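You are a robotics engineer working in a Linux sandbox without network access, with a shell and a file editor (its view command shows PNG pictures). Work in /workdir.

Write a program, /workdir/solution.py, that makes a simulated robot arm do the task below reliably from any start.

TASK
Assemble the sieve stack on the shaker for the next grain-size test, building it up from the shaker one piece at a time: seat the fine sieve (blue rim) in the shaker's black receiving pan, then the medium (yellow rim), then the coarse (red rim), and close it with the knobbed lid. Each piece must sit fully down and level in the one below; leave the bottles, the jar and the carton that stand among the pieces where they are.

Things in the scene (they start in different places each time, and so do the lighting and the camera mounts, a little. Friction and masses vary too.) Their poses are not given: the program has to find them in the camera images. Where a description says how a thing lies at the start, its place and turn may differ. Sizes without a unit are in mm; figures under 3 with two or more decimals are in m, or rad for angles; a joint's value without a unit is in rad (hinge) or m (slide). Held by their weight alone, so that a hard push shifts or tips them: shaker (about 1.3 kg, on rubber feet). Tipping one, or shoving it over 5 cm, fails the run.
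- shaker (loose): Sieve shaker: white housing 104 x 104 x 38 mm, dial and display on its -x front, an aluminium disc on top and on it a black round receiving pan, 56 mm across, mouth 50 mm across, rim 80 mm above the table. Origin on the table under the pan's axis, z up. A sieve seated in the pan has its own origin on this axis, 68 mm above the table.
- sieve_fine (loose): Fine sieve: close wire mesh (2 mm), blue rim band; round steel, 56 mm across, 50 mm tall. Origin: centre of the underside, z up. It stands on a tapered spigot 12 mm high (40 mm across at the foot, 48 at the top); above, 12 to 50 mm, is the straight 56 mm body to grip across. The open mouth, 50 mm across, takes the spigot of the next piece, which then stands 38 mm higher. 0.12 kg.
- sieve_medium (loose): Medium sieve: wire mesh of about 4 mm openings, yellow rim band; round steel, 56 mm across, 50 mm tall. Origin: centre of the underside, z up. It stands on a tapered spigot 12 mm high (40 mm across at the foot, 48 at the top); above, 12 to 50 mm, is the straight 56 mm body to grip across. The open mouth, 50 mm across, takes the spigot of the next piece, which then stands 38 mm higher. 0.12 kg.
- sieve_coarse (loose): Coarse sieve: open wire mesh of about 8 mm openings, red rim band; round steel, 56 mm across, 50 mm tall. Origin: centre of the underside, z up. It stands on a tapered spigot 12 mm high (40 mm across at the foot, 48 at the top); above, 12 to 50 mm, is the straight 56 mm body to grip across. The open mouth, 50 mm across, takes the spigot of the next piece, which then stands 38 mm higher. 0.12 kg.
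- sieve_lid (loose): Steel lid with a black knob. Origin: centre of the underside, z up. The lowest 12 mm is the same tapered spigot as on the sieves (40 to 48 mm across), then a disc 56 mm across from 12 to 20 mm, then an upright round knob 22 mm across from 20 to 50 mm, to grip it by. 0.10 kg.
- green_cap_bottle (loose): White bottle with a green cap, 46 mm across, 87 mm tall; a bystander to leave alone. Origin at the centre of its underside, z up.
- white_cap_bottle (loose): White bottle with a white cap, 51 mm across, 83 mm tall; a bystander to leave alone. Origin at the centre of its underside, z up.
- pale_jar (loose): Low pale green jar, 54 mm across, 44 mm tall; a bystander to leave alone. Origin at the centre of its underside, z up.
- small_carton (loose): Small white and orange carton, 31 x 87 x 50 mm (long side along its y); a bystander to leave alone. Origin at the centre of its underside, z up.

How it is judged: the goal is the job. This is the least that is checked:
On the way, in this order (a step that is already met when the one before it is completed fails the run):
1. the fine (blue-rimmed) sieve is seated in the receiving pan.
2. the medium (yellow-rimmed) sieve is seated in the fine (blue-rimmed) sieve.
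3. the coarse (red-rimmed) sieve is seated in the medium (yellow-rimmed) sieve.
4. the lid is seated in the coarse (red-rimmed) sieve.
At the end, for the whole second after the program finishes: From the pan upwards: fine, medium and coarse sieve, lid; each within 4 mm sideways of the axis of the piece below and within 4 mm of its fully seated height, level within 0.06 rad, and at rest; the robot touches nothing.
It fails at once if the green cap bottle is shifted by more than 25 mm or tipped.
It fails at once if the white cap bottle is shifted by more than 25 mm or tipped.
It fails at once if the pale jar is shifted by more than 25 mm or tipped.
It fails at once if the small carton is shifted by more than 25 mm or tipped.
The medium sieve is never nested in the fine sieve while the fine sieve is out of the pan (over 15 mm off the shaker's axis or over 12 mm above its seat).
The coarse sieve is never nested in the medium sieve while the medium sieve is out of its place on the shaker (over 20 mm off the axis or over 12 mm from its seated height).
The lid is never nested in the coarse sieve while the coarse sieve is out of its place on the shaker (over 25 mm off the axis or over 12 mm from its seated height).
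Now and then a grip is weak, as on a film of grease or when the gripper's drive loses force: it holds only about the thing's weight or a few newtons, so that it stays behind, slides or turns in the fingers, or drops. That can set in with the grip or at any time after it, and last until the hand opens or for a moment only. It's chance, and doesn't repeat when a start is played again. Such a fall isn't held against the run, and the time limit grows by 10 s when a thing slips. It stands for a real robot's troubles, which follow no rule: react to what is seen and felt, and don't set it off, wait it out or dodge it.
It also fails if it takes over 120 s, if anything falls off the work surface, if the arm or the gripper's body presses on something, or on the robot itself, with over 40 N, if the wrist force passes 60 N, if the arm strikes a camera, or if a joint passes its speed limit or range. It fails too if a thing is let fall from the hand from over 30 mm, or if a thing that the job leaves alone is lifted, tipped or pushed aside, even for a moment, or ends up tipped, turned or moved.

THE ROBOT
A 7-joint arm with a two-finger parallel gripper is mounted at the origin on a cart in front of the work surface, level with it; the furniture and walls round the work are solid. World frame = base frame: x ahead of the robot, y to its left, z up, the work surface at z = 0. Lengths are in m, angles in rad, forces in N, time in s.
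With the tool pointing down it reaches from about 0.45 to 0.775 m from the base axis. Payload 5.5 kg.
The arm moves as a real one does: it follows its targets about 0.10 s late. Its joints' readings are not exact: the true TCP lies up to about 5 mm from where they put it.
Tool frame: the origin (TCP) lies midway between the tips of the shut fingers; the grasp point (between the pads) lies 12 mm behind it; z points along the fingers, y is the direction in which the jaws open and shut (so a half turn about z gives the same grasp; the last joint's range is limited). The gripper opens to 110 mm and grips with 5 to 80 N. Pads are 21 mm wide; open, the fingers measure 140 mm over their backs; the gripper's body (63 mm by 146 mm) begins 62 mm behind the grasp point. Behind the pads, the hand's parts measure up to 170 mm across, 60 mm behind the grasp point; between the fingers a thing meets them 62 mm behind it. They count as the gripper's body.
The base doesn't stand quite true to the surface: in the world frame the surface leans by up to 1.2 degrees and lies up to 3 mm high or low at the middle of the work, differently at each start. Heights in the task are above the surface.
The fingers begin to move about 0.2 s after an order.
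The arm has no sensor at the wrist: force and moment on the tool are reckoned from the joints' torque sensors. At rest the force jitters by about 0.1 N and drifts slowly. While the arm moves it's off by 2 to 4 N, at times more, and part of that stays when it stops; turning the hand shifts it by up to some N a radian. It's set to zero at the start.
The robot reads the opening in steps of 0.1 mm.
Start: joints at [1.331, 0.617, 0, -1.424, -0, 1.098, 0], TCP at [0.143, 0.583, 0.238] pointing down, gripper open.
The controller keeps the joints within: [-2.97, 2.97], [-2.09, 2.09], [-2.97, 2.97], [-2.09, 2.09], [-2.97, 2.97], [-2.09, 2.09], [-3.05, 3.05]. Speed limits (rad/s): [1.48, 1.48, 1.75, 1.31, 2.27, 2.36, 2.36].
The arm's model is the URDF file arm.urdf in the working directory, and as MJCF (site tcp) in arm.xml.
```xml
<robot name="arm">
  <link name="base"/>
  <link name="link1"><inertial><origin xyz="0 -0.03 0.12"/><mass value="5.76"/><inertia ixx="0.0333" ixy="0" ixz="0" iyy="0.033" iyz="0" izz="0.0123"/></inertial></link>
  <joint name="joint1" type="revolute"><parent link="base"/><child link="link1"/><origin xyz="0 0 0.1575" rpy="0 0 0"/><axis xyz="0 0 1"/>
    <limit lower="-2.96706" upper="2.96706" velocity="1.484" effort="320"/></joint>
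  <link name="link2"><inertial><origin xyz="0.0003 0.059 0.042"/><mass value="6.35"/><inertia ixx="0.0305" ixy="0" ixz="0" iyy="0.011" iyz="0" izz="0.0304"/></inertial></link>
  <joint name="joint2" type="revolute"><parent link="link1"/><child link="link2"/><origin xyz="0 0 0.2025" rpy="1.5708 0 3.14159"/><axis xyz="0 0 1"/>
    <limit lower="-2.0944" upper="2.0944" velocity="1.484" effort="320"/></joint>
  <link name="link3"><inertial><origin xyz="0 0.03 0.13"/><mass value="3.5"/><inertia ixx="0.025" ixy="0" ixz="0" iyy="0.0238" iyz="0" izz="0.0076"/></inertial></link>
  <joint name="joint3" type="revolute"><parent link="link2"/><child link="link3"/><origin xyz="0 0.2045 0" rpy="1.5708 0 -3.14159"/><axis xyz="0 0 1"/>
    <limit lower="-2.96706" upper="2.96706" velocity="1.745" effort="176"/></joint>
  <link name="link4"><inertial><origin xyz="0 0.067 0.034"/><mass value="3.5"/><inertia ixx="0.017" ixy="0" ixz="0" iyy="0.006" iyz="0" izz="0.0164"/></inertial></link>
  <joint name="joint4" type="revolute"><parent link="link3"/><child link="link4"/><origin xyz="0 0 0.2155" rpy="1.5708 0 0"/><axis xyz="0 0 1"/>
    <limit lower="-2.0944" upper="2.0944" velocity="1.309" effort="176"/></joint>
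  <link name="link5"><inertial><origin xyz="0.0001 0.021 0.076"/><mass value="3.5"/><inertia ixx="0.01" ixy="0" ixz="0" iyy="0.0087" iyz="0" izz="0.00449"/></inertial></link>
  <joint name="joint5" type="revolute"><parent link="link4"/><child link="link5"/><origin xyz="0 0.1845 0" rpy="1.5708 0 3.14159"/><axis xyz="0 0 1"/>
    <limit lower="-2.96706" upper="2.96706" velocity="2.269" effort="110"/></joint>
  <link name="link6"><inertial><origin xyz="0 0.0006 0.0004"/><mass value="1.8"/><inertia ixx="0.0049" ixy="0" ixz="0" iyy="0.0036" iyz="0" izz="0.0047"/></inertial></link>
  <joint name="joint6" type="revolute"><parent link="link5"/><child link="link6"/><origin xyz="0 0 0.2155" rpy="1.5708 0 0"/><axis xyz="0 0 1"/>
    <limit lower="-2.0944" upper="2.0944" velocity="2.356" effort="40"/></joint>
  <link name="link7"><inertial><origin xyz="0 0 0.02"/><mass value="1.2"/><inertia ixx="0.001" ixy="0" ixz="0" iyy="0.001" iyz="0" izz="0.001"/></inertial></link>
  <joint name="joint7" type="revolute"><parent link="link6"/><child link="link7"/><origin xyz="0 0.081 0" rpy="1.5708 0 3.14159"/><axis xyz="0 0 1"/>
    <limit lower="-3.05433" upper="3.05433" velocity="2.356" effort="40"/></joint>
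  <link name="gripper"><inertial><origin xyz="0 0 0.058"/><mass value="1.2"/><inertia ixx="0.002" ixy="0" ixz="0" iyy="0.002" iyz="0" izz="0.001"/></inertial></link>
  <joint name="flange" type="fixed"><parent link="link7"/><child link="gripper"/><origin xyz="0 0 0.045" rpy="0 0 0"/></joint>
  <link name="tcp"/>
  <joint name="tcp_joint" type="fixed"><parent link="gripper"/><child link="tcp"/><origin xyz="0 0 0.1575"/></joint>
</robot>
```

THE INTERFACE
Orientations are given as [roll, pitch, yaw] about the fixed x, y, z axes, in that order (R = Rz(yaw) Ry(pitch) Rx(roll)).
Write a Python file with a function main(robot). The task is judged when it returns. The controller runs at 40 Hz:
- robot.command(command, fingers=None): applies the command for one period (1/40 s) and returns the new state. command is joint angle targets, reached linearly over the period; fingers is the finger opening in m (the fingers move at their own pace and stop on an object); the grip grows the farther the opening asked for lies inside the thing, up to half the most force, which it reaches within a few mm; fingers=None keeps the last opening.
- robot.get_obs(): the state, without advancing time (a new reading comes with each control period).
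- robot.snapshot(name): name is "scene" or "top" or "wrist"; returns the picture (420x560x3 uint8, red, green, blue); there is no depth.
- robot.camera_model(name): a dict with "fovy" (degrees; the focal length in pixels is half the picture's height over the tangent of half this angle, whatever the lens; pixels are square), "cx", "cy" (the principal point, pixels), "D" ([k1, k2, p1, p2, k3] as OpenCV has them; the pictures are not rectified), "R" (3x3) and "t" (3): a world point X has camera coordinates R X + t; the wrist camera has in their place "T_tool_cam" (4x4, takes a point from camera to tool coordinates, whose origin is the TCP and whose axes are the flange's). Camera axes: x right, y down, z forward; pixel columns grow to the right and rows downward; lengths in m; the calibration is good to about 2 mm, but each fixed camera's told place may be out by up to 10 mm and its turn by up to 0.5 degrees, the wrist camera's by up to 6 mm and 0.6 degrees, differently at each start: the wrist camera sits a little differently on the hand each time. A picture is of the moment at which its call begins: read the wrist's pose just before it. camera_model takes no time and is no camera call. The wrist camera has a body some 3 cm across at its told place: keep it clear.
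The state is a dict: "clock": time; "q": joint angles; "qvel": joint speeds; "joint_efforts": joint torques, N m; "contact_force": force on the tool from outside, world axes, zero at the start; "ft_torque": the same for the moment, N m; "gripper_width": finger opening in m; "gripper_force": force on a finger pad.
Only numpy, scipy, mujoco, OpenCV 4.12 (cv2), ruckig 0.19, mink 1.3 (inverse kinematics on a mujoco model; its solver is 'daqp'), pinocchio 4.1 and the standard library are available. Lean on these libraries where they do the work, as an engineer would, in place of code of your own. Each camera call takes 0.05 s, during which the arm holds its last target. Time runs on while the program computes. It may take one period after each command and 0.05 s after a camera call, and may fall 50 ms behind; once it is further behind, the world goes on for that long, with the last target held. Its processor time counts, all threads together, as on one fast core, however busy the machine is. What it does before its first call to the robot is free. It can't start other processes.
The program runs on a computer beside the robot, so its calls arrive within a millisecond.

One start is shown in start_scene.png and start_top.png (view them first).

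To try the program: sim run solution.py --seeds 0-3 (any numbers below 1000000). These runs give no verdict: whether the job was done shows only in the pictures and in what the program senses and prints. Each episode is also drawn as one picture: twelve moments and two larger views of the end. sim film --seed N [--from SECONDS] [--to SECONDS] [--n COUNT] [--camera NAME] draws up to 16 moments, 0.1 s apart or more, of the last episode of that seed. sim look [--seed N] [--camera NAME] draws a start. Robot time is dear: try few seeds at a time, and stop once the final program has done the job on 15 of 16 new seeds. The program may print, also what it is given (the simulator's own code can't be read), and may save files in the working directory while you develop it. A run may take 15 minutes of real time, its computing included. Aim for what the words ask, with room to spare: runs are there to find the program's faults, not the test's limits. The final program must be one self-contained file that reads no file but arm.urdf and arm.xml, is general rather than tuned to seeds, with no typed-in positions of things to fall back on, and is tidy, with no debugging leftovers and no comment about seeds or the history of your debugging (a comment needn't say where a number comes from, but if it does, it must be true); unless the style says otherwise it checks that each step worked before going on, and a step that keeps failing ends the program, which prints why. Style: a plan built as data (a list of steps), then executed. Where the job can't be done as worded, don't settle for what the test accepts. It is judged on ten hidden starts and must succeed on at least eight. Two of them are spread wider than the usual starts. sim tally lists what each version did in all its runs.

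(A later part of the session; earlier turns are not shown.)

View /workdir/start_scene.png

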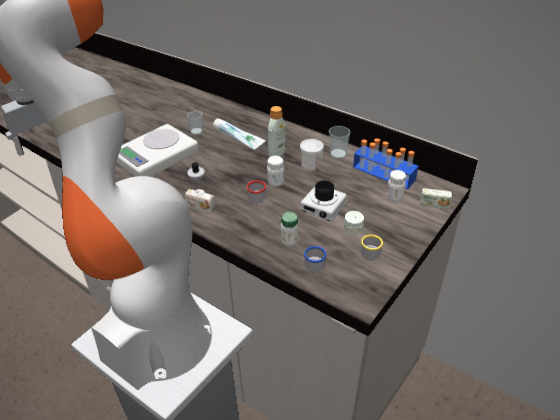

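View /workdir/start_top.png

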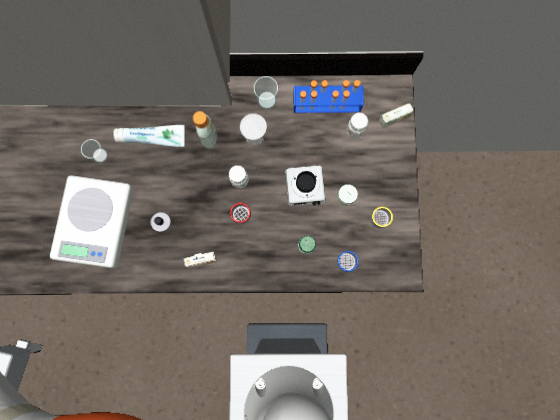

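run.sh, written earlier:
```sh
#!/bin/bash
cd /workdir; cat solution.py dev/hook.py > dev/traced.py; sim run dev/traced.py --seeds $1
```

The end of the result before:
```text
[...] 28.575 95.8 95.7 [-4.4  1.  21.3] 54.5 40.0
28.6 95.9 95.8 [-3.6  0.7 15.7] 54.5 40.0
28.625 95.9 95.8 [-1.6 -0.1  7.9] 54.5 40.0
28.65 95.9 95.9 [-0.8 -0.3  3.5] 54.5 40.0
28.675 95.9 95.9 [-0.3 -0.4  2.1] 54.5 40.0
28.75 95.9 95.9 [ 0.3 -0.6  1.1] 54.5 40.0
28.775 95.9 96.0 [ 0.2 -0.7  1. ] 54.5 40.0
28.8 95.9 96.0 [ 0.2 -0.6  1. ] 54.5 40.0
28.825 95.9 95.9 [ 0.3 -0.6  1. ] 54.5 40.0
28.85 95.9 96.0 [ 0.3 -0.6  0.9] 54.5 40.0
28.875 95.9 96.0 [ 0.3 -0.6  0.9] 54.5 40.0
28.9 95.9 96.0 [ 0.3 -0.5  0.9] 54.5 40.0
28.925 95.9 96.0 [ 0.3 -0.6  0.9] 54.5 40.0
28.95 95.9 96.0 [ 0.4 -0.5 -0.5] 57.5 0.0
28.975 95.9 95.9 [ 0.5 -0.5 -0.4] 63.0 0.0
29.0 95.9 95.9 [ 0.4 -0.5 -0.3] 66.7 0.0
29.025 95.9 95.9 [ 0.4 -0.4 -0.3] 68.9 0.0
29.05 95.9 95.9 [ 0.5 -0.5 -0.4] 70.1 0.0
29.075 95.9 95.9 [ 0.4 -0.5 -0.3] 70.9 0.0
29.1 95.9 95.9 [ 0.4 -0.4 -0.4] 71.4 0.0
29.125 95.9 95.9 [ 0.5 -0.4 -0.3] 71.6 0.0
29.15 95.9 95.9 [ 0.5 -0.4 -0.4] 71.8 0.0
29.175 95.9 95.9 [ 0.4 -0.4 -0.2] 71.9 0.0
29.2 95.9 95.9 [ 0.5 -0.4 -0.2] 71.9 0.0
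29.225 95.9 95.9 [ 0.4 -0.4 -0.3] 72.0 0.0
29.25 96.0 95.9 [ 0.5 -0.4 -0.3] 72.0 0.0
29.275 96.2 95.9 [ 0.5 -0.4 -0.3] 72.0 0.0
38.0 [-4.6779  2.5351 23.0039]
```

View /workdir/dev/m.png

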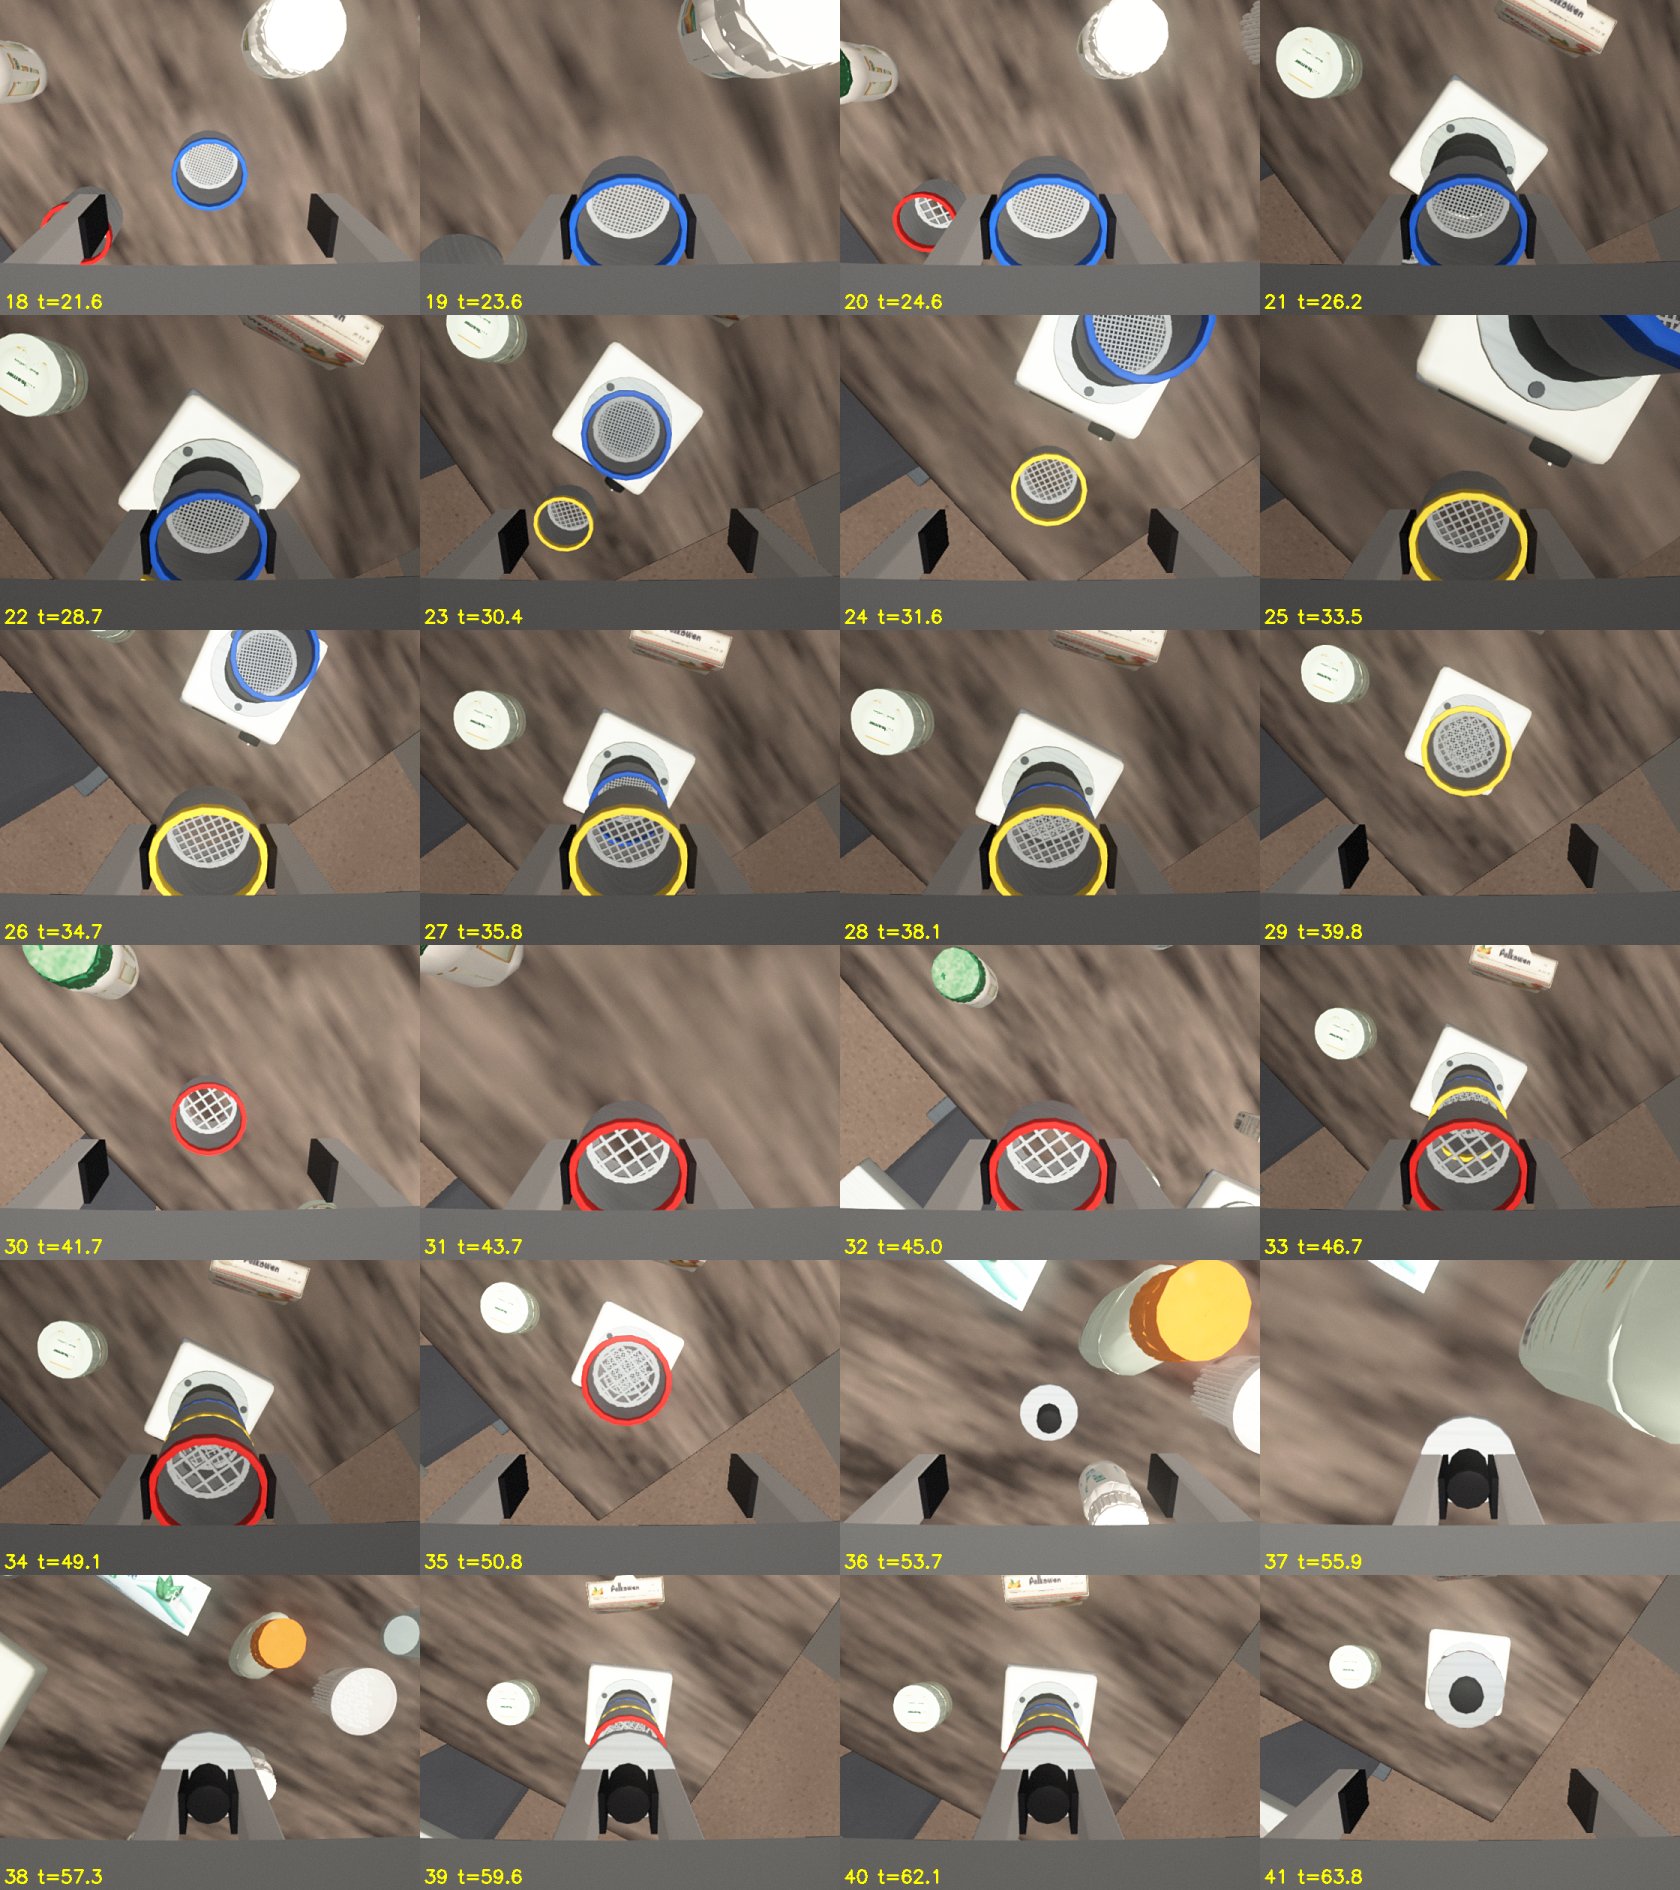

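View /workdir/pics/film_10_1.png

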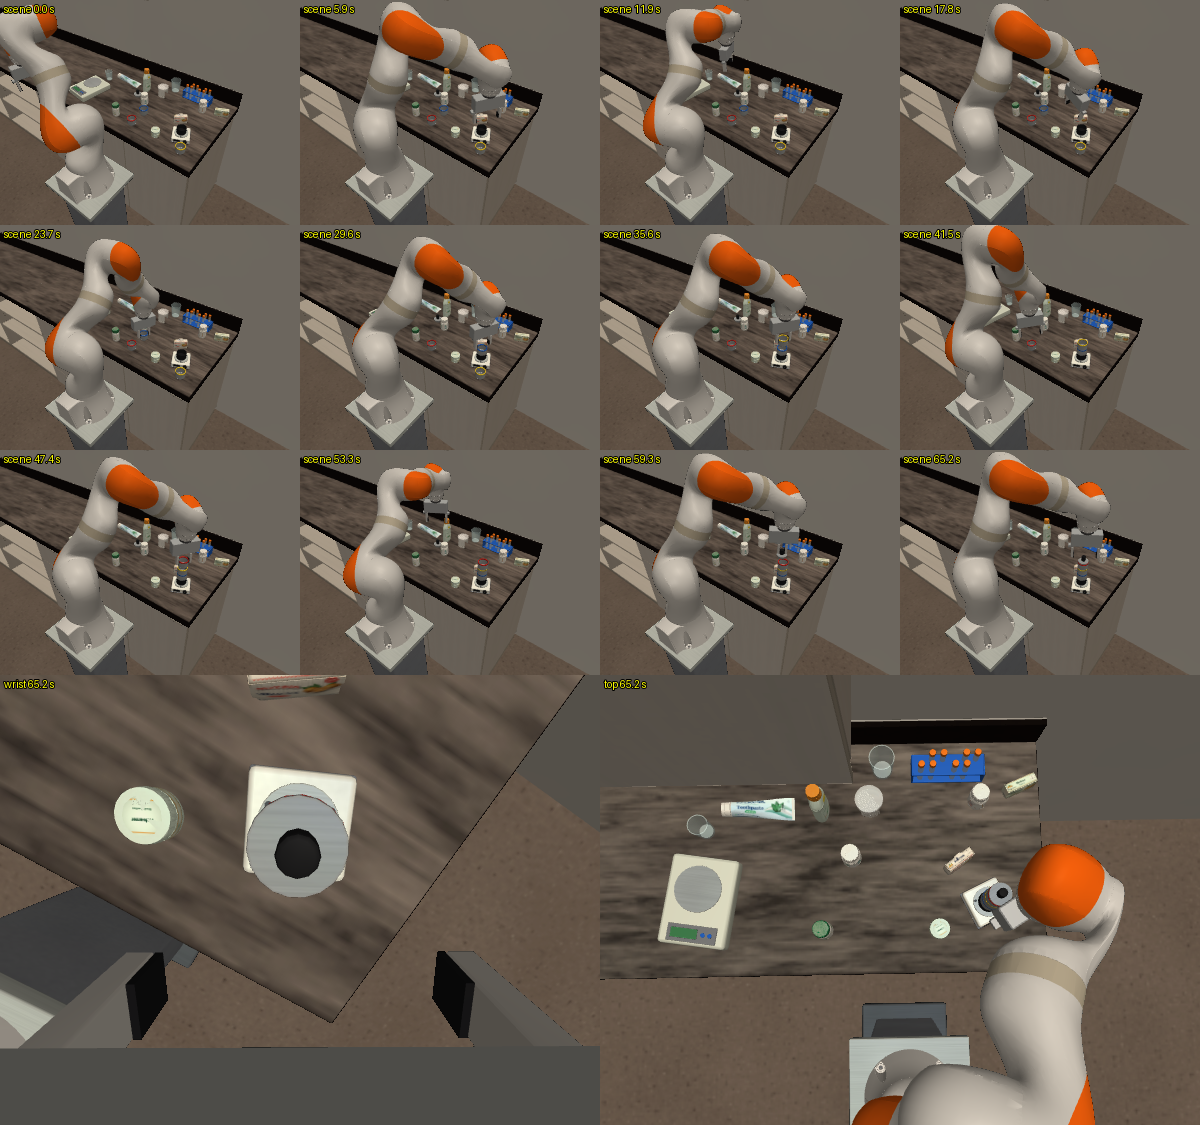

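```bash
cd /workdir; sed -i 's/0, 0, 0.002, 0, 0, 0, 0/0, 0, 0.02, 0, 0, 0, 0/' solution.py; python3 - <<'E'
s=open('solution.py').read()
s=s.replace('''        t = arm.feel_down(goal[2] - 0.004, 0.01, 3.0)
''','''        t = arm.feel_down(goal[2] + 0.003, 0.014, 3.0) or arm.feel_down(goal[2] - 0.004, 0.005, 2.5)
''')
open('solution.py','w').write(s)
E
dev/run.sh 2-5 | grep -v "DBG reg"
```

```text
seed 2: ran (34.57 s, 0.39 s of it while the program computed)
  peaks (forces smoothed over 0.04 s; joint_speed as a share of its limit): {'wrist_N': 3.58, 'joint_speed': 0.8}
  printed:
    DBG adjust [ 1.1 -2.1 -1.2  0.6 -5.5 -9.5 -1.  14.7  5. ] 14.8 [[530.7, -175.3, 0.3], [655.5, -10.3, 0.2], [539.6, 228.4, -0.3], [528.2, -310.2, -0.6], [458.4, -10.7, 0.5]] [4, 3, 5, 3, 3]
      12.9 s  done: scan the bench
    DBG adjust [-1.6 -2.2 -4.2 -1.9  2.  -7.7  2.8 15.8  9.4] 25.6 [[530.6, -175.5, 0.2], [655.4, -10.3, 0.4], [539.5, 228.5, -0.5], [528.0, -310.2, -0.4], [458.3, -10.5, 0.5]] [8, 3, 5, 3, 3]
      19.9 s  done: calibrate on the pan
    DBG heading 1.21 room 41.6
    DBG pick [ 1.  -0.6  0. ] 0.81
      24.3 s  gripped 0.055001999999999995 39.998208376564435
    DBG heading 1.43 room 27.0
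      30.5 s  touch False -4.0 [ 0.06665433 -1.37646211  0.77552726]
      33.2 s  stopped, could not seat the fine sieve: the fine sieve is not seated
    rec 22148
seed 3: ran (62.06 s, 0.43 s of it while the program computed)
  peaks (forces smoothed over 0.04 s; joint_speed as a share of its limit): {'wrist_N': 7.86, 'joint_speed': 0.79}
  printed:
    DBG adjust [  1.1   2.1   0.7   2.4   1.8  -2.4   0.2   7.2 -11.2] 13.1 [[615.0, -25.7, 0.6], [559.7, -202.2, -0.4], [472.6, 109.4, -0.1], [510.6, -110.7, -0.0], [617.1, 318.1, -0.2]] [4, 4, 4, 4, 3]
      12.9 s  done: scan the bench
    DBG adjust [-0.9  2.3  0.3  2.9  6.9  0.1  1.   9.3 -0.8] 33.7 [[615.0, -26.2, 0.9], [559.2, -202.1, -0.1], [471.9, 109.7, -0.6], [510.0, -110.4, -0.0], [617.0, 318.1, -0.1]] [8, 4, 4, 4, 3]
      20.2 s  done: calibrate on the pan
    DBG heading 1.49 room 45.7
    DBG pick [ 0.9 -0.8  0. ] 0.9
      23.6 s  gripped 0.055929 39.98114557529334
    DBG heading 1.53 room 45.9
      28.3 s  touch True -0.2 [-1.73091747 -1.80877183  1.27769943]
    DBG seated [-0.4 -0.4  0. ] -0.58
      30.0 s  done: seat the fine sieve
    DBG heading 1.54 room 62.6
    DBG pick [0.6 0.2 0. ] -0.51
      33.6 s  gripped 0.054487 39.977191856673215
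    DBG heading 1.53 room 48.4
      38.0 s  touch True 2.1 [-0.18650103 -0.06074781  1.10385177]
    DBG seated [-0.6 -0.7  0. ] -0.32
      39.7 s  done: seat the medium sieve
    DBG heading 1.44 room 26.3
    DBG pick [ 0.7 -0.2  0. ] -0.11
      43.2 s  gripped 0.055414 39.984284971724264
    DBG heading 1.44 room 48.3
      47.7 s  touch True 1.2 [-0.555384   -1.39596835 -0.76033257]
    DBG seated [-1.  -0.5  0. ] -0.11
      49.4 s  done: seat the coarse sieve
    DBG heading 1.44 room 27.3
    DBG pick [1.5 0.3 0. ] -6.02
      53.6 s  gripped 0.021218 39.98517991276458
    DBG heading 1.44 room 50.0
      59.1 s  touch True 0.6 [-0.79386358 -0.31787018  1.22786588]
    DBG seated [-0.5 -0.2  0. ] -5.11
      60.7 s  done: seat the lid
    rec 67724
seed 4: ran (54.83 s, 0.38 s of it while the program computed)
  peaks (forces smoothed over 0.04 s; joint_speed as a share of its limit): {'wrist_N': 12.1, 'joint_speed': 0.79}
  printed:
    DBG adjust [ 1.6  3.4  0.4  3.3 -0.8  2.4 -0.9 -0.3 12.9] 11.6 [[410.9, 152.2, 0.0], [609.2, -226.6, -0.1], [549.0, 209.0, -0.0], [556.8, -126.3, 0.3], [581.3, -25.0, -0.2]] [2, 3, 3, 4, 4]
      12.9 s  done: scan the bench
    DBG adjust [-0.3  5.4 -6.7  3.5  4.3  4.5  6.8 -0.4 11.4] 21.5 [[411.1, 152.1, -0.1], [609.3, -226.7, -0.1], [549.1, 209.0, 0.1], [556.9, -126.3, 0.4], [581.3, -24.9, -0.1]] [6, 3, 3, 4, 4]
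      20.0 s  done: calibrate on the pan
    DBG heading 1.83 room 27.6
    DBG pick [ 0.9 -1.1  0. ] 1.09
      24.6 s  gripped 0.054796 39.99861187566012
    DBG heading 1.84 room 44.9
      30.6 s  touch True -0.5 [-0.02533806  0.20565976  6.56108403]
    DBG seated [-0.1 -0.5  0. ] -1.01
      32.3 s  done: seat the fine sieve
    DBG heading 1.85 room 23.5
    DBG pick [1.1 0.1 0. ] -0.16
      35.8 s  gripped 0.054487 39.990071849897504
    DBG heading 1.84 room 48.3
      40.2 s  touch True 0.9 [1.45375071 0.39933091 4.63275499]
    DBG seated [-0.1 -0.8  0. ] -0.75
      42.0 s  done: seat the medium sieve
    DBG heading 2.4 room 20.5
    DBG pick [ 0.7 -0.7  0. ] -0.01
      45.7 s  gripped 0.055619999999999996 39.99930564081296
    DBG heading 2.36 room 48.4
      51.8 s  touch False -4.0 [ 5.28727359 -0.83777682 -0.17724032]
      53.5 s  stopped, could not seat the coarse sieve: the coarse sieve is not seated
    rec 31831
seed 5: ran (66.8 s, 0.38 s of it while the program computed)
  peaks (forces smoothed over 0.04 s; joint_speed as a share of its limit): {'wrist_N': 5.33, 'joint_speed': 0.8}
  printed:
    DBG adjust [-1.9  5.9  0.2 -0.5  4.1 -6.7 -2.1 15.9  4.5] 8.1 [[656.1, -250.4, -0.1], [512.5, 395.9, 0.1], [534.3, -246.9, 0.1], [700.7, -60.8, -0.0], [469.9, 122.5, -0.1]] [2, 2, 3, 3, 2]
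      12.8 s  done: scan the bench
    DBG adjust [-1.8  6.6 -2.8  0.6  2.7 -3.2  0.2 16.2  8. ] 21.3 [[656.6, -251.5, -0.5], [512.5, 395.9, -0.1], [534.2, -246.9, 0.3], [700.8, -61.3, 0.4], [469.3, 122.9, -0.0]] [6, 2, 3, 3, 2]
      19.9 s  done: calibrate on the pan
    DBG heading -1.7 room 21.3
    DBG pick [0.4 0.  0. ] 1.63
      25.5 s  gripped 0.055826 39.999700311454944
    DBG heading -1.67 room 36.4
      32.3 s  touch True 1.3 [ 1.35933412 -5.83314958  2.66061429]
    DBG seated [-0.2  0.4  0. ] 1.29
      34.0 s  done: seat the fine sieve
    DBG heading -0.78 room 30.0
    DBG pick [ 1.2 -1.1  0. ] 1.0
      37.6 s  gripped 0.056135 39.99728185212007
    DBG heading -0.8 room 46.1
      41.8 s  touch True 2.1 [ 4.15347955 -3.60396771  3.86590877]
    DBG seated [-0.1  0.5  0. ] 1.16
      43.6 s  done: seat the medium sieve
    DBG heading -0.79 room 33.5
    DBG pick [ 1.3 -0.6  0. ] 1.87
      47.2 s  gripped 0.054898999999999996 39.996332698092374
    DBG heading -0.8 room 48.4
      52.0 s  touch True 0.8 [ 3.58198751 -3.60184322  0.97623934]
    DBG seated [0.2 0.2 0. ] 1.29
      53.8 s  done: seat the coarse sieve
    DBG heading -0.88 room 28.9
    DBG pick [ 1.4 -1.1  0. ] -6.24
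      58.1 s  gripped 0.021218 39.99966323375702
    DBG heading -0.89 room 50.0
      63.7 s  touch True 2.0 [ 3.58852728 -4.08251679  2.37093186]
    DBG seated [-0.1  0.4  0. ] -4.92
      65.5 s  done: seat the lid
    rec 53952
seed 2 drawn, picture: /workdir/pics/film_14_2.png
seed 3 drawn, picture: /workdir/pics/film_14_3.png
seed 4 drawn, picture: /workdir/pics/film_14_4.png
seed 5 drawn, picture: /workdir/pics/film_14_5.png
4 run
```

```bash
cd /workdir; cat >> dev/rp.py <<'E'
def grip(r,a,b):
    last=None
    for o,(q,f) in zip(r['obs'],r['cmd']):
        k=(round(o['gripper_width']*1e3,1),round(o['gripper_force']))
        if a<o['clock']<b and k!=last: print(round(o['clock'],3),(kin.forward(o['q'])[:3,3]*1e3).round(0),o['contact_force'].round(1),k[0],round(o['gripper_force'],2))
        last=k
E
python3 -c "
from dev.rp import *
r=load(22148);grip(r,24,31);r2=load(31831);print();grip(r2,45.5,52)
montage([s[2] for s in r['snap'][-6:]+r2['snap'][-6:]],3,.9)
"
```

View /workdir/dev/m.png

View /workdir/pics/film_14_2.png

View /workdir/pics/film_14_4.png

```text
24.167 [657. -11.  26.] [-0.5 -1.1  1.9] 69.0 0.0
24.192 [657. -11.  26.] [-0.5 -1.1  1.9] 62.9 0.0
24.217 [657. -11.  26.] [ 4.7 -2.7  1.3] 56.1 0.5
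24.242 [657. -11.  26.] [-0.2 -1.1  1.9] 55.0 40.01
24.417 [657. -11.  26.] [-0.5 -1.3  2.2] 54.5 29.99
24.442 [657. -11.  26.] [-0.2 -0.9  1.5] 54.5 15.9
24.467 [657. -11.  26.] [-0.3 -1.   0.5] 54.6 12.76
24.492 [657. -11.  26.] [-0.3 -0.9 -0. ] 54.6 11.84
24.542 [656. -11.  27.] [-0.3 -1.  -0.5] 54.6 11.44
24.617 [656. -11.  32.] [ 0.2 -1.5 -1.4] 54.5 11.38
24.717 [656. -11.  44.] [-0.6 -1.8 -3. ] 54.4 11.38
24.742 [657. -12.  49.] [-0.5 -1.3 -2.8] 53.6 10.96
24.767 [657. -12.  54.] [-1.  -0.7 -2. ] 50.5 0.0
24.792 [657. -12.  59.] [-0.7 -1.3 -1.9] 48.6 0.0
24.817 [657. -12.  65.] [-1.1 -1.6 -1.8] 47.6 0.0
24.842 [657. -12.  71.] [-0.6 -0.7 -1.6] 47.0 0.0
24.867 [657. -12.  78.] [ 1.  -2.1 -0.5] 46.6 0.0
24.892 [657. -12.  85.] [ 1.3 -1.8 -0.8] 46.3 0.0
24.917 [657. -12.  92.] [ 0.4 -1.5 -1. ] 46.1 0.0
24.967 [657. -12. 107.] [ 0.5 -1.4 -0.6] 46.0 0.0
30.792 [ 531. -177.   88.] [ 0.1 -1.2  0.7] 49.0 0.0
30.817 [ 531. -177.   88.] [ 0.1 -1.3  0.9] 55.1 0.0
30.842 [ 531. -177.   88.] [ 0.1 -1.3  0.8] 61.8 0.0
30.867 [ 531. -177.   88.] [ 0.1 -1.3  0.8] 66.0 0.0
30.892 [ 531. -177.   88.] [ 0.1 -1.3  0.9] 68.5 0.0
30.917 [ 531. -177.   88.] [ 0.1 -1.3  0.8] 69.9 0.0
30.942 [ 531. -177.   88.] [ 0.1 -1.3  0.9] 70.8 0.0
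30.967 [ 531. -177.   88.] [ 0.  -1.4  0.8] 71.3 0.0
30.992 [ 531. -177.   88.] [ 0.1 -1.4  0.7] 71.6 0.0

45.6 [ 558. -127.   31.] [ 3.1 -1.5 -0.1] 69.0 0.0
45.625 [ 558. -127.   31.] [ 3.2 -1.5 -0.1] 62.9 0.0
45.65 [ 558. -127.   31.] [ 3.  -1.9 -0.1] 56.1 8.65
45.675 [ 558. -127.   31.] [ 3.1 -1.6 -0. ] 55.6 40.0
45.825 [ 558. -127.   31.] [ 3.4 -1.6 -0.7] 54.5 22.5
45.85 [ 558. -127.   31.] [ 3.2 -1.6 -0.5] 54.6 9.49
45.875 [ 558. -127.   31.] [ 3.1 -1.5 -0.6] 54.6 4.38
45.9 [ 558. -127.   31.] [ 3.  -1.3 -0.8] 54.6 3.22
46.15 [ 558. -127.   50.] [ 3.  -0.9 -4. ] 54.5 2.75
46.175 [ 558. -127.   54.] [ 3.  -0.8 -3.2] 53.1 0.0
46.2 [ 558. -127.   59.] [ 2.6 -0.9 -2.2] 50.3 0.0
46.225 [ 558. -127.   64.] [ 3.  -0.7 -2.9] 48.5 0.0
46.25 [ 558. -127.   70.] [ 3.   0.2 -2.5] 47.5 0.0
46.275 [ 558. -127.   77.] [ 3.3 -0.7 -1.4] 46.9 0.0
46.3 [ 558. -127.   83.] [ 4.1 -0.7 -0.9] 46.6 0.0
46.325 [ 558. -127.   90.] [ 3.9 -0.8  0.3] 46.3 0.0
46.35 [ 559. -127.   98.] [ 3.9 -0.6 -0.1] 46.1 0.0
46.4 [ 559. -127.  112.] [ 4.2 -0.9 -0.4] 46.0 0.0
```

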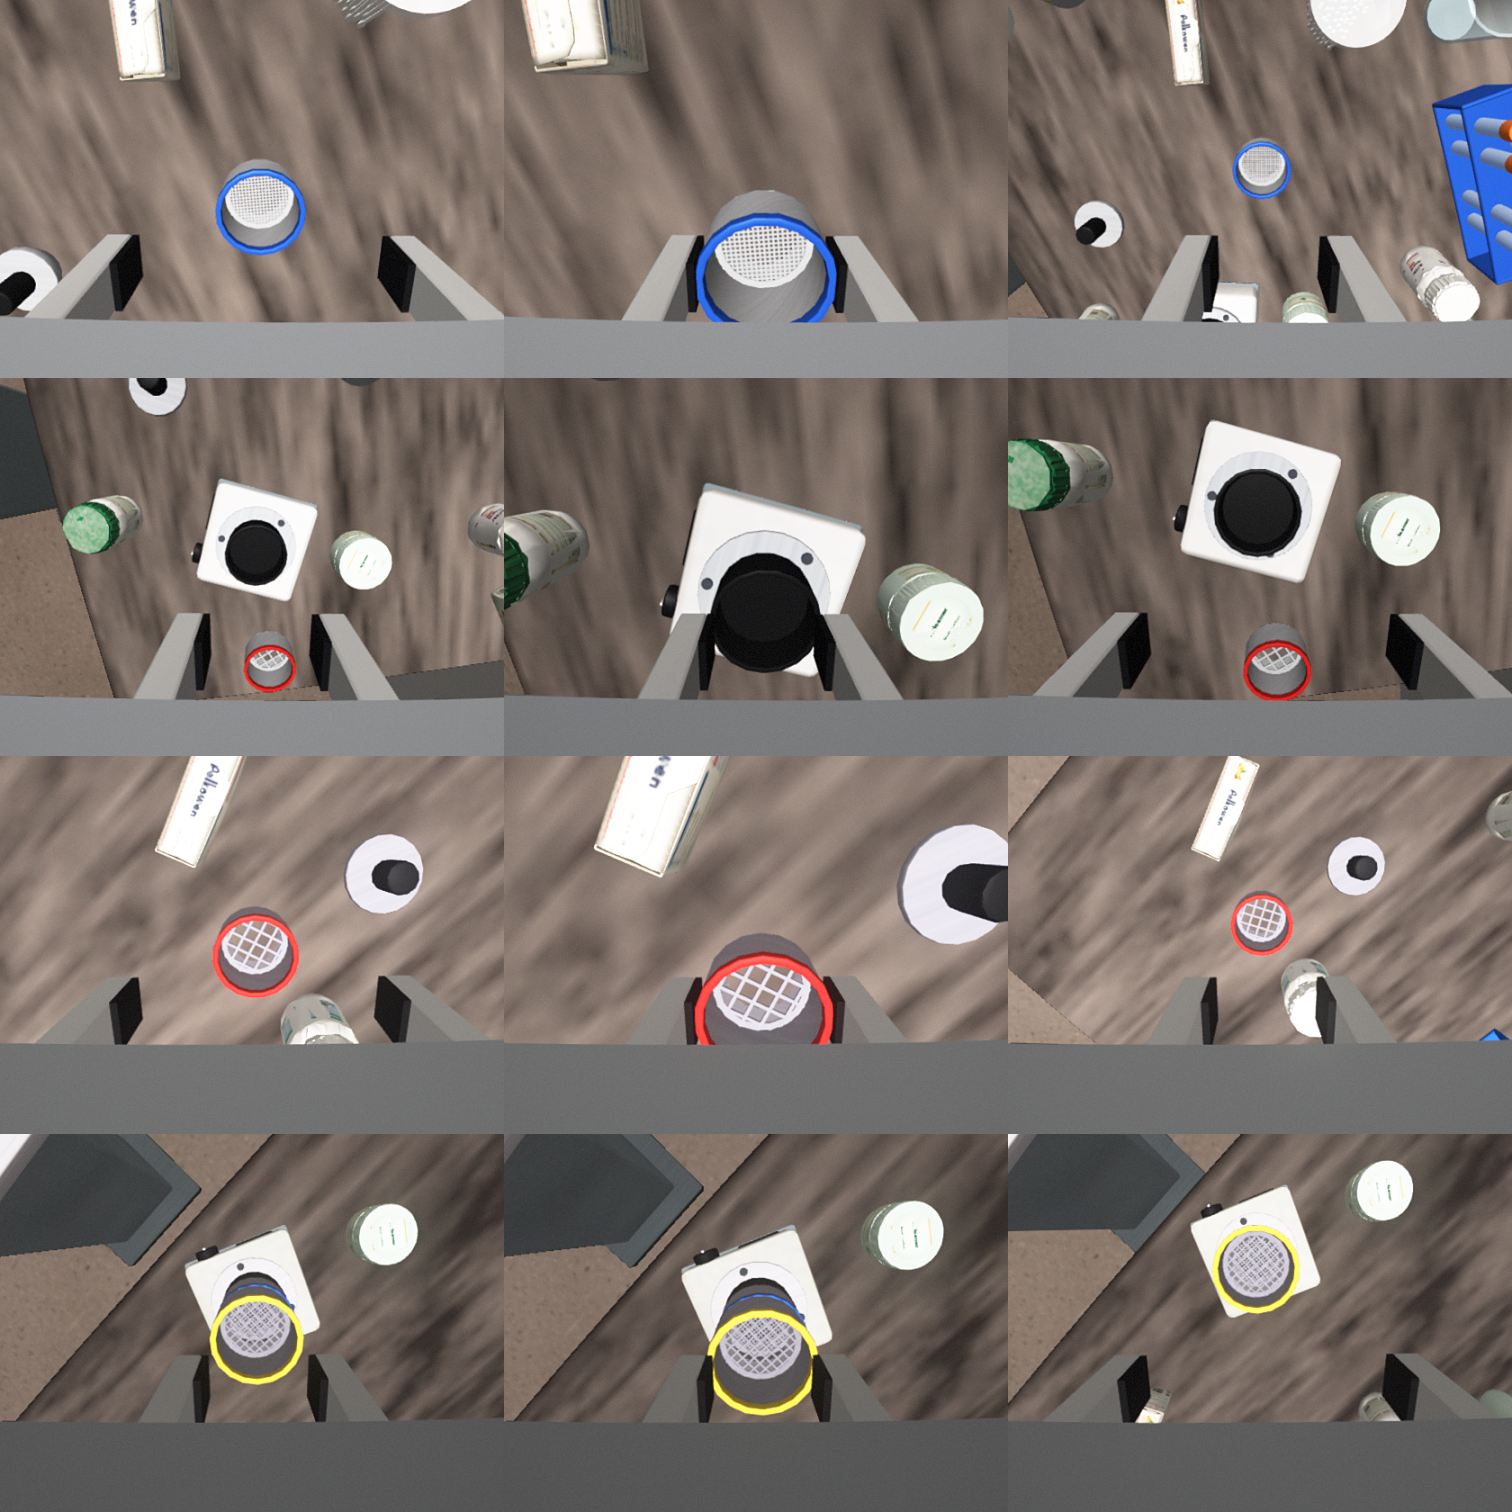

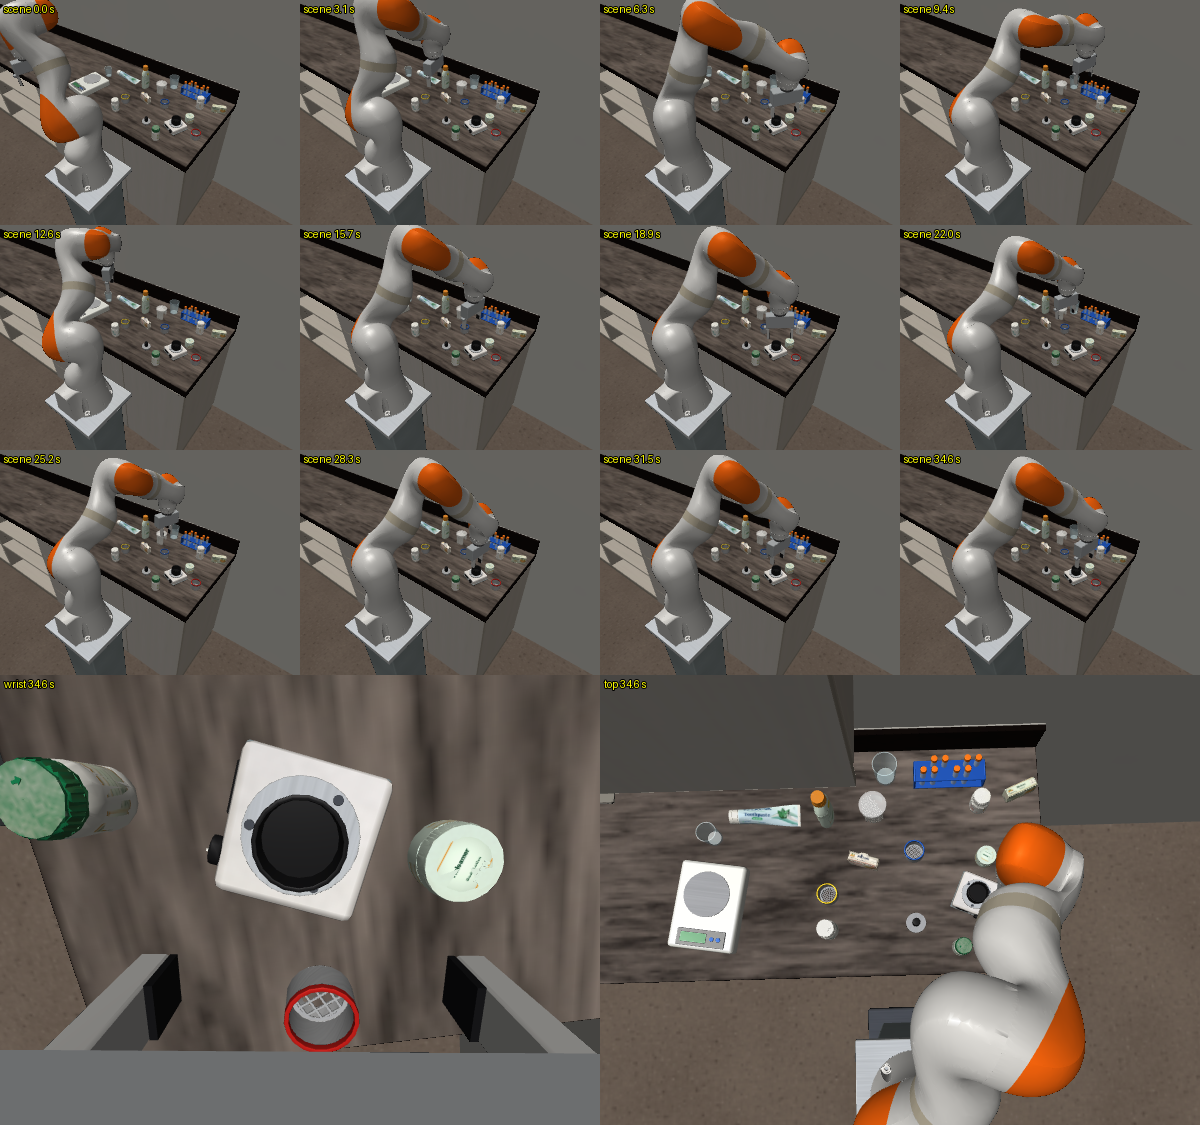

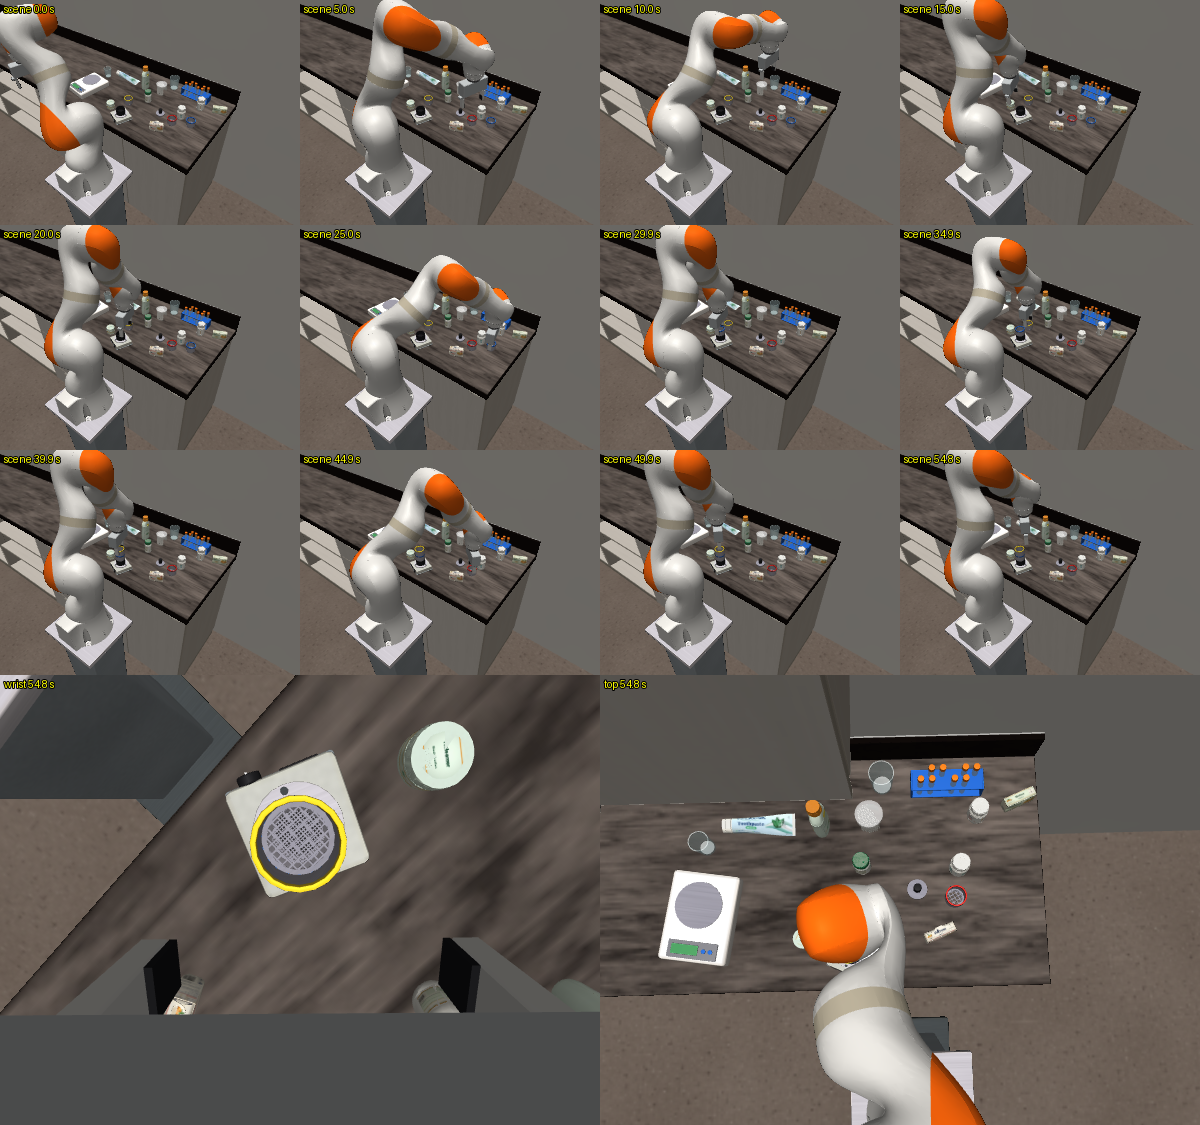

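```bash
cd /workdir; cat > dev/ba.py <<'E'
from rp import *
from scipy.optimize import least_squares
import io,contextlib
def padgap(j,im):
    g=im.max(2).astype(float); out=[]
    for sl,sg in ((np.s_[225:345,60:200],1),(np.s_[225:345,360:500],-1)):
        m=cv2.morphologyEx((g[sl]<38).astype(np.uint8),cv2.MORPH_OPEN,np.ones((3,3)))
        ys,xs=np.nonzero(m); 
        if len(xs)<300: return None
        i=np.argmax(sg*xs*1.0+0.05*ys);k=np.argmax(sg*xs*1.0-1.0*ys);out.append((xs[k]+sl[1].start,ys[k]+225))
    return out
for key in (22148,67724,31831,53952,63772):
    r=load(key);j=S.Assembler(Fake(r),kin)
    with contextlib.redirect_stdout(io.StringIO()): j.survey();j.calibrate()
    Q={}
    views=j.scan_views+[s.view for s in j.sightings[S.PAN][-4:]]
    for v,s in zip(views,r['snap'][2:]): Q[id(v)]=s[1]
    gaps=[padgap(j,v.image) for v in views];gaps=np.median([g for g in gaps if g],0)
    rays=j.wrist.rays(gaps);d=0.1105/(rays[1,0]-rays[0,0]);mid=rays.mean(0)*d
    print(key,'pad tip in tool (told mount)',(S.apply(j.told_mount,mid)*1e3).round(1))
    for mode in ('none','off','sag','nolean'):
        def unpack(x):
            x=x/1000
            return (j.told_mount@S.transform(x[:3],x[3:6]),S.transform((.55,0,x[6]),(x[7],x[8],0))@S.transform((-.55,0,0)),x[9:24].reshape(5,3),x[24:31],x[31])
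        def err(x):
            m,b,P,dq,c=unpack(x);t=[x[:9]/(4,4,4,7,7,7,5,14,14),P[:,2]/.0007,x[24:31]/(3 if mode!='none' else 1e-3),[x[31]/(.1 if mode=='sag' else 1e-6)]]
            for p,o in zip(S.PARTS,P):
                tp=np.linalg.inv(b@S.transform(o))
                for n,s in enumerate(j.sightings[p]):
                    if mode=='nolean' and p is S.PAN and n-len(j.sightings[p]) in(-2,-3): continue
                    ob=Q[id(s.view)];T=kin.forward(ob['q']+dq-c*ob['joint_efforts'])
                    e=S.outline_errors(s.rays,tp@T@m,p.cylinder);t.append((e-e.mean())/(.0007*np.sqrt(len(e))))
            return np.concatenate(t)
        f=least_squares(err,np.r_[np.zeros(9),np.concatenate([j.place[p]*1e3 for p in S.PARTS]),np.zeros(8)],method='lm')
        m=unpack(f.x)[0]
        print('  ',mode,round(f.cost,1),f.x[:9].round(1),f.x[24:31].round(1),f.x[31].round(3),'tip',(S.apply(m,mid)*1e3).round(1))
E
cd dev; cp ../arm.xml .; python3 ba.py
```

```text
22148 pad tip in tool (told mount) [-7.  -0.4  0.8]
   none 25.6 [-1.6 -2.2 -4.2 -1.9  2.  -7.7  2.8 15.8  9.4] [ 0. -0. -0.  0. -0. -0. -0.] 0.0 tip [-10.    0.7  -2.8]
   off 13.8 [ 0.  -2.4 -2.2  0.5 -4.  -4.8 -1.2 13.6  3.4] [-0.  -0.1 -1.1  0.7 -3.  -4.9 -0.6] 0.0 tip [-10.   -0.   -0.6]
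   sag 13.8 [-0.  -2.4 -2.2  0.6 -3.8 -4.8 -1.3 13.6  4. ] [-0.  -0.2 -1.   0.7 -3.  -4.8 -0.7] 0.011 tip [-10.    0.   -0.7]
   nolean 13.0 [ 0.1 -2.7 -1.4  0.5 -4.4 -5.1 -2.  13.7  2.7] [-0.  -0.4 -0.8  1.3 -2.9 -4.7 -0.7] 0.0 tip [-10.1   0.    0.2]
67724 pad tip in tool (told mount) [-11.6   0.5  -2.4]
   none 33.7 [-0.9  2.3  0.3  2.9  6.9  0.1  1.   9.3 -0.8] [-0. -0. -0.  0. -0. -0. -0.] 0.0 tip [-9.7  0.3 -2.6]
   off 15.7 [ -0.2   1.7   2.    3.5   3.9   1.6  -2.2   7.1 -13.4] [-0.   0.2 -1.7  1.2 -2.9 -4.3  0.1] -0.0 tip [-9.9  0.1 -0.7]
   sag 15.6 [ -0.2   1.6   2.    3.4   3.9   1.6  -2.1   7.1 -13.9] [-0.   0.3 -1.7  1.1 -3.  -4.3  0.1] -0.009 tip [-9.9  0.1 -0.6]
   nolean 14.6 [ -0.1   2.1  -0.    3.5   3.1   1.5  -0.2   7.1 -15.6] [-0.   0.  -1.4  2.1 -2.9 -4.1  0.1] -0.0 tip [-10.    0.1  -2.8]
31831 pad tip in tool (told mount) [-12.3   0.4   4.8]
   none 21.5 [-0.3  5.4 -6.7  3.5  4.3  4.5  6.8 -0.4 11.4] [-0. -0. -0.  0. -0. -0.  0.] -0.0 tip [-9.4  0.1 -2.9]
   off 14.6 [ 0.3  4.5 -4.5  3.7  1.3  5.2  2.8 -1.1 11.7] [-0.   0.1 -0.6  0.3 -2.3 -4.6  0.9] -0.0 tip [-9.7 -0.1 -0.5]
   sag 14.5 [ 0.3  4.4 -4.5  3.5  1.2  5.2  3.2 -1.1 10.5] [-0.   0.2 -0.7  0.3 -2.4 -4.5  0.9] -0.019 tip [-9.7 -0.  -0.5]
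   nolean 12.3 [ 0.2  3.2  0.3  3.4  2.2  4.1 -1.4 -0.8 11.8] [ 0.  -0.3 -0.4  0.3 -1.3 -2.9  0.6] -0.0 tip [-9.6 -0.1  4.5]
53952 pad tip in tool (told mount) [-15.5  -1.    2.5]
   none 21.3 [-1.8  6.6 -2.8  0.6  2.7 -3.2  0.2 16.2  8. ] [ 0. -0. -0.  0. -0. -0. -0.] -0.0 tip [-10.    0.3  -1.9]
   off 10.7 [-1.   6.3 -1.8  0.7 -0.4 -3.3 -0.8 16.   3.1] [-0.  -0.4 -2.4  1.6 -2.6 -3.2 -0.6] -0.0 tip [-10.   -0.   -0.8]
   sag 10.7 [-1.   6.3 -1.9  0.5 -0.4 -3.3 -0.6 16.1  2.8] [-0.  -0.3 -2.4  1.5 -2.6 -3.1 -0.6] -0.01 tip [-10.1  -0.   -0.9]
   nolean 9.6 [-1.   5.7  0.2  0.7 -0.7 -3.  -2.7 16.   2.6] [-0.  -0.9 -1.7  2.2 -2.7 -2.5 -0.6] -0.0 tip [-10.1   0.    1.3]
63772 pad tip in tool (told mount) [-8.7  4.6 -1.5]
   none 25.8 [ 4.   0.1 -2.   2.1  3.7  0.7  2.8 -1.1 20. ] [ 0. -0. -0.  0. -0. -0.  0.] 0.0 tip [-9.4  0.1 -3.4]
   off 12.1 [ 4.4 -0.7  0.2  2.9  1.6  2.8 -1.1 -4.1 13.8] [ 0.   0.2 -1.   0.2 -3.1 -5.5  0.6] 0.0 tip [-9.7 -0.  -1. ]
   sag 12.1 [ 4.4 -0.6  0.1  2.9  1.7  2.8 -1.1 -4.1 14. ] [ 0.   0.2 -1.   0.2 -3.1 -5.5  0.6] 0.003 tip [-9.6 -0.  -1. ]
   nolean 11.2 [ 4.4 -0.7 -0.2  2.5  1.4  1.6 -0.8 -3.5 13. ] [ 0.   0.1 -0.5  0.7 -2.3 -5.6  0.4] -0.0 tip [-9.7 -0.  -1.4]
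```

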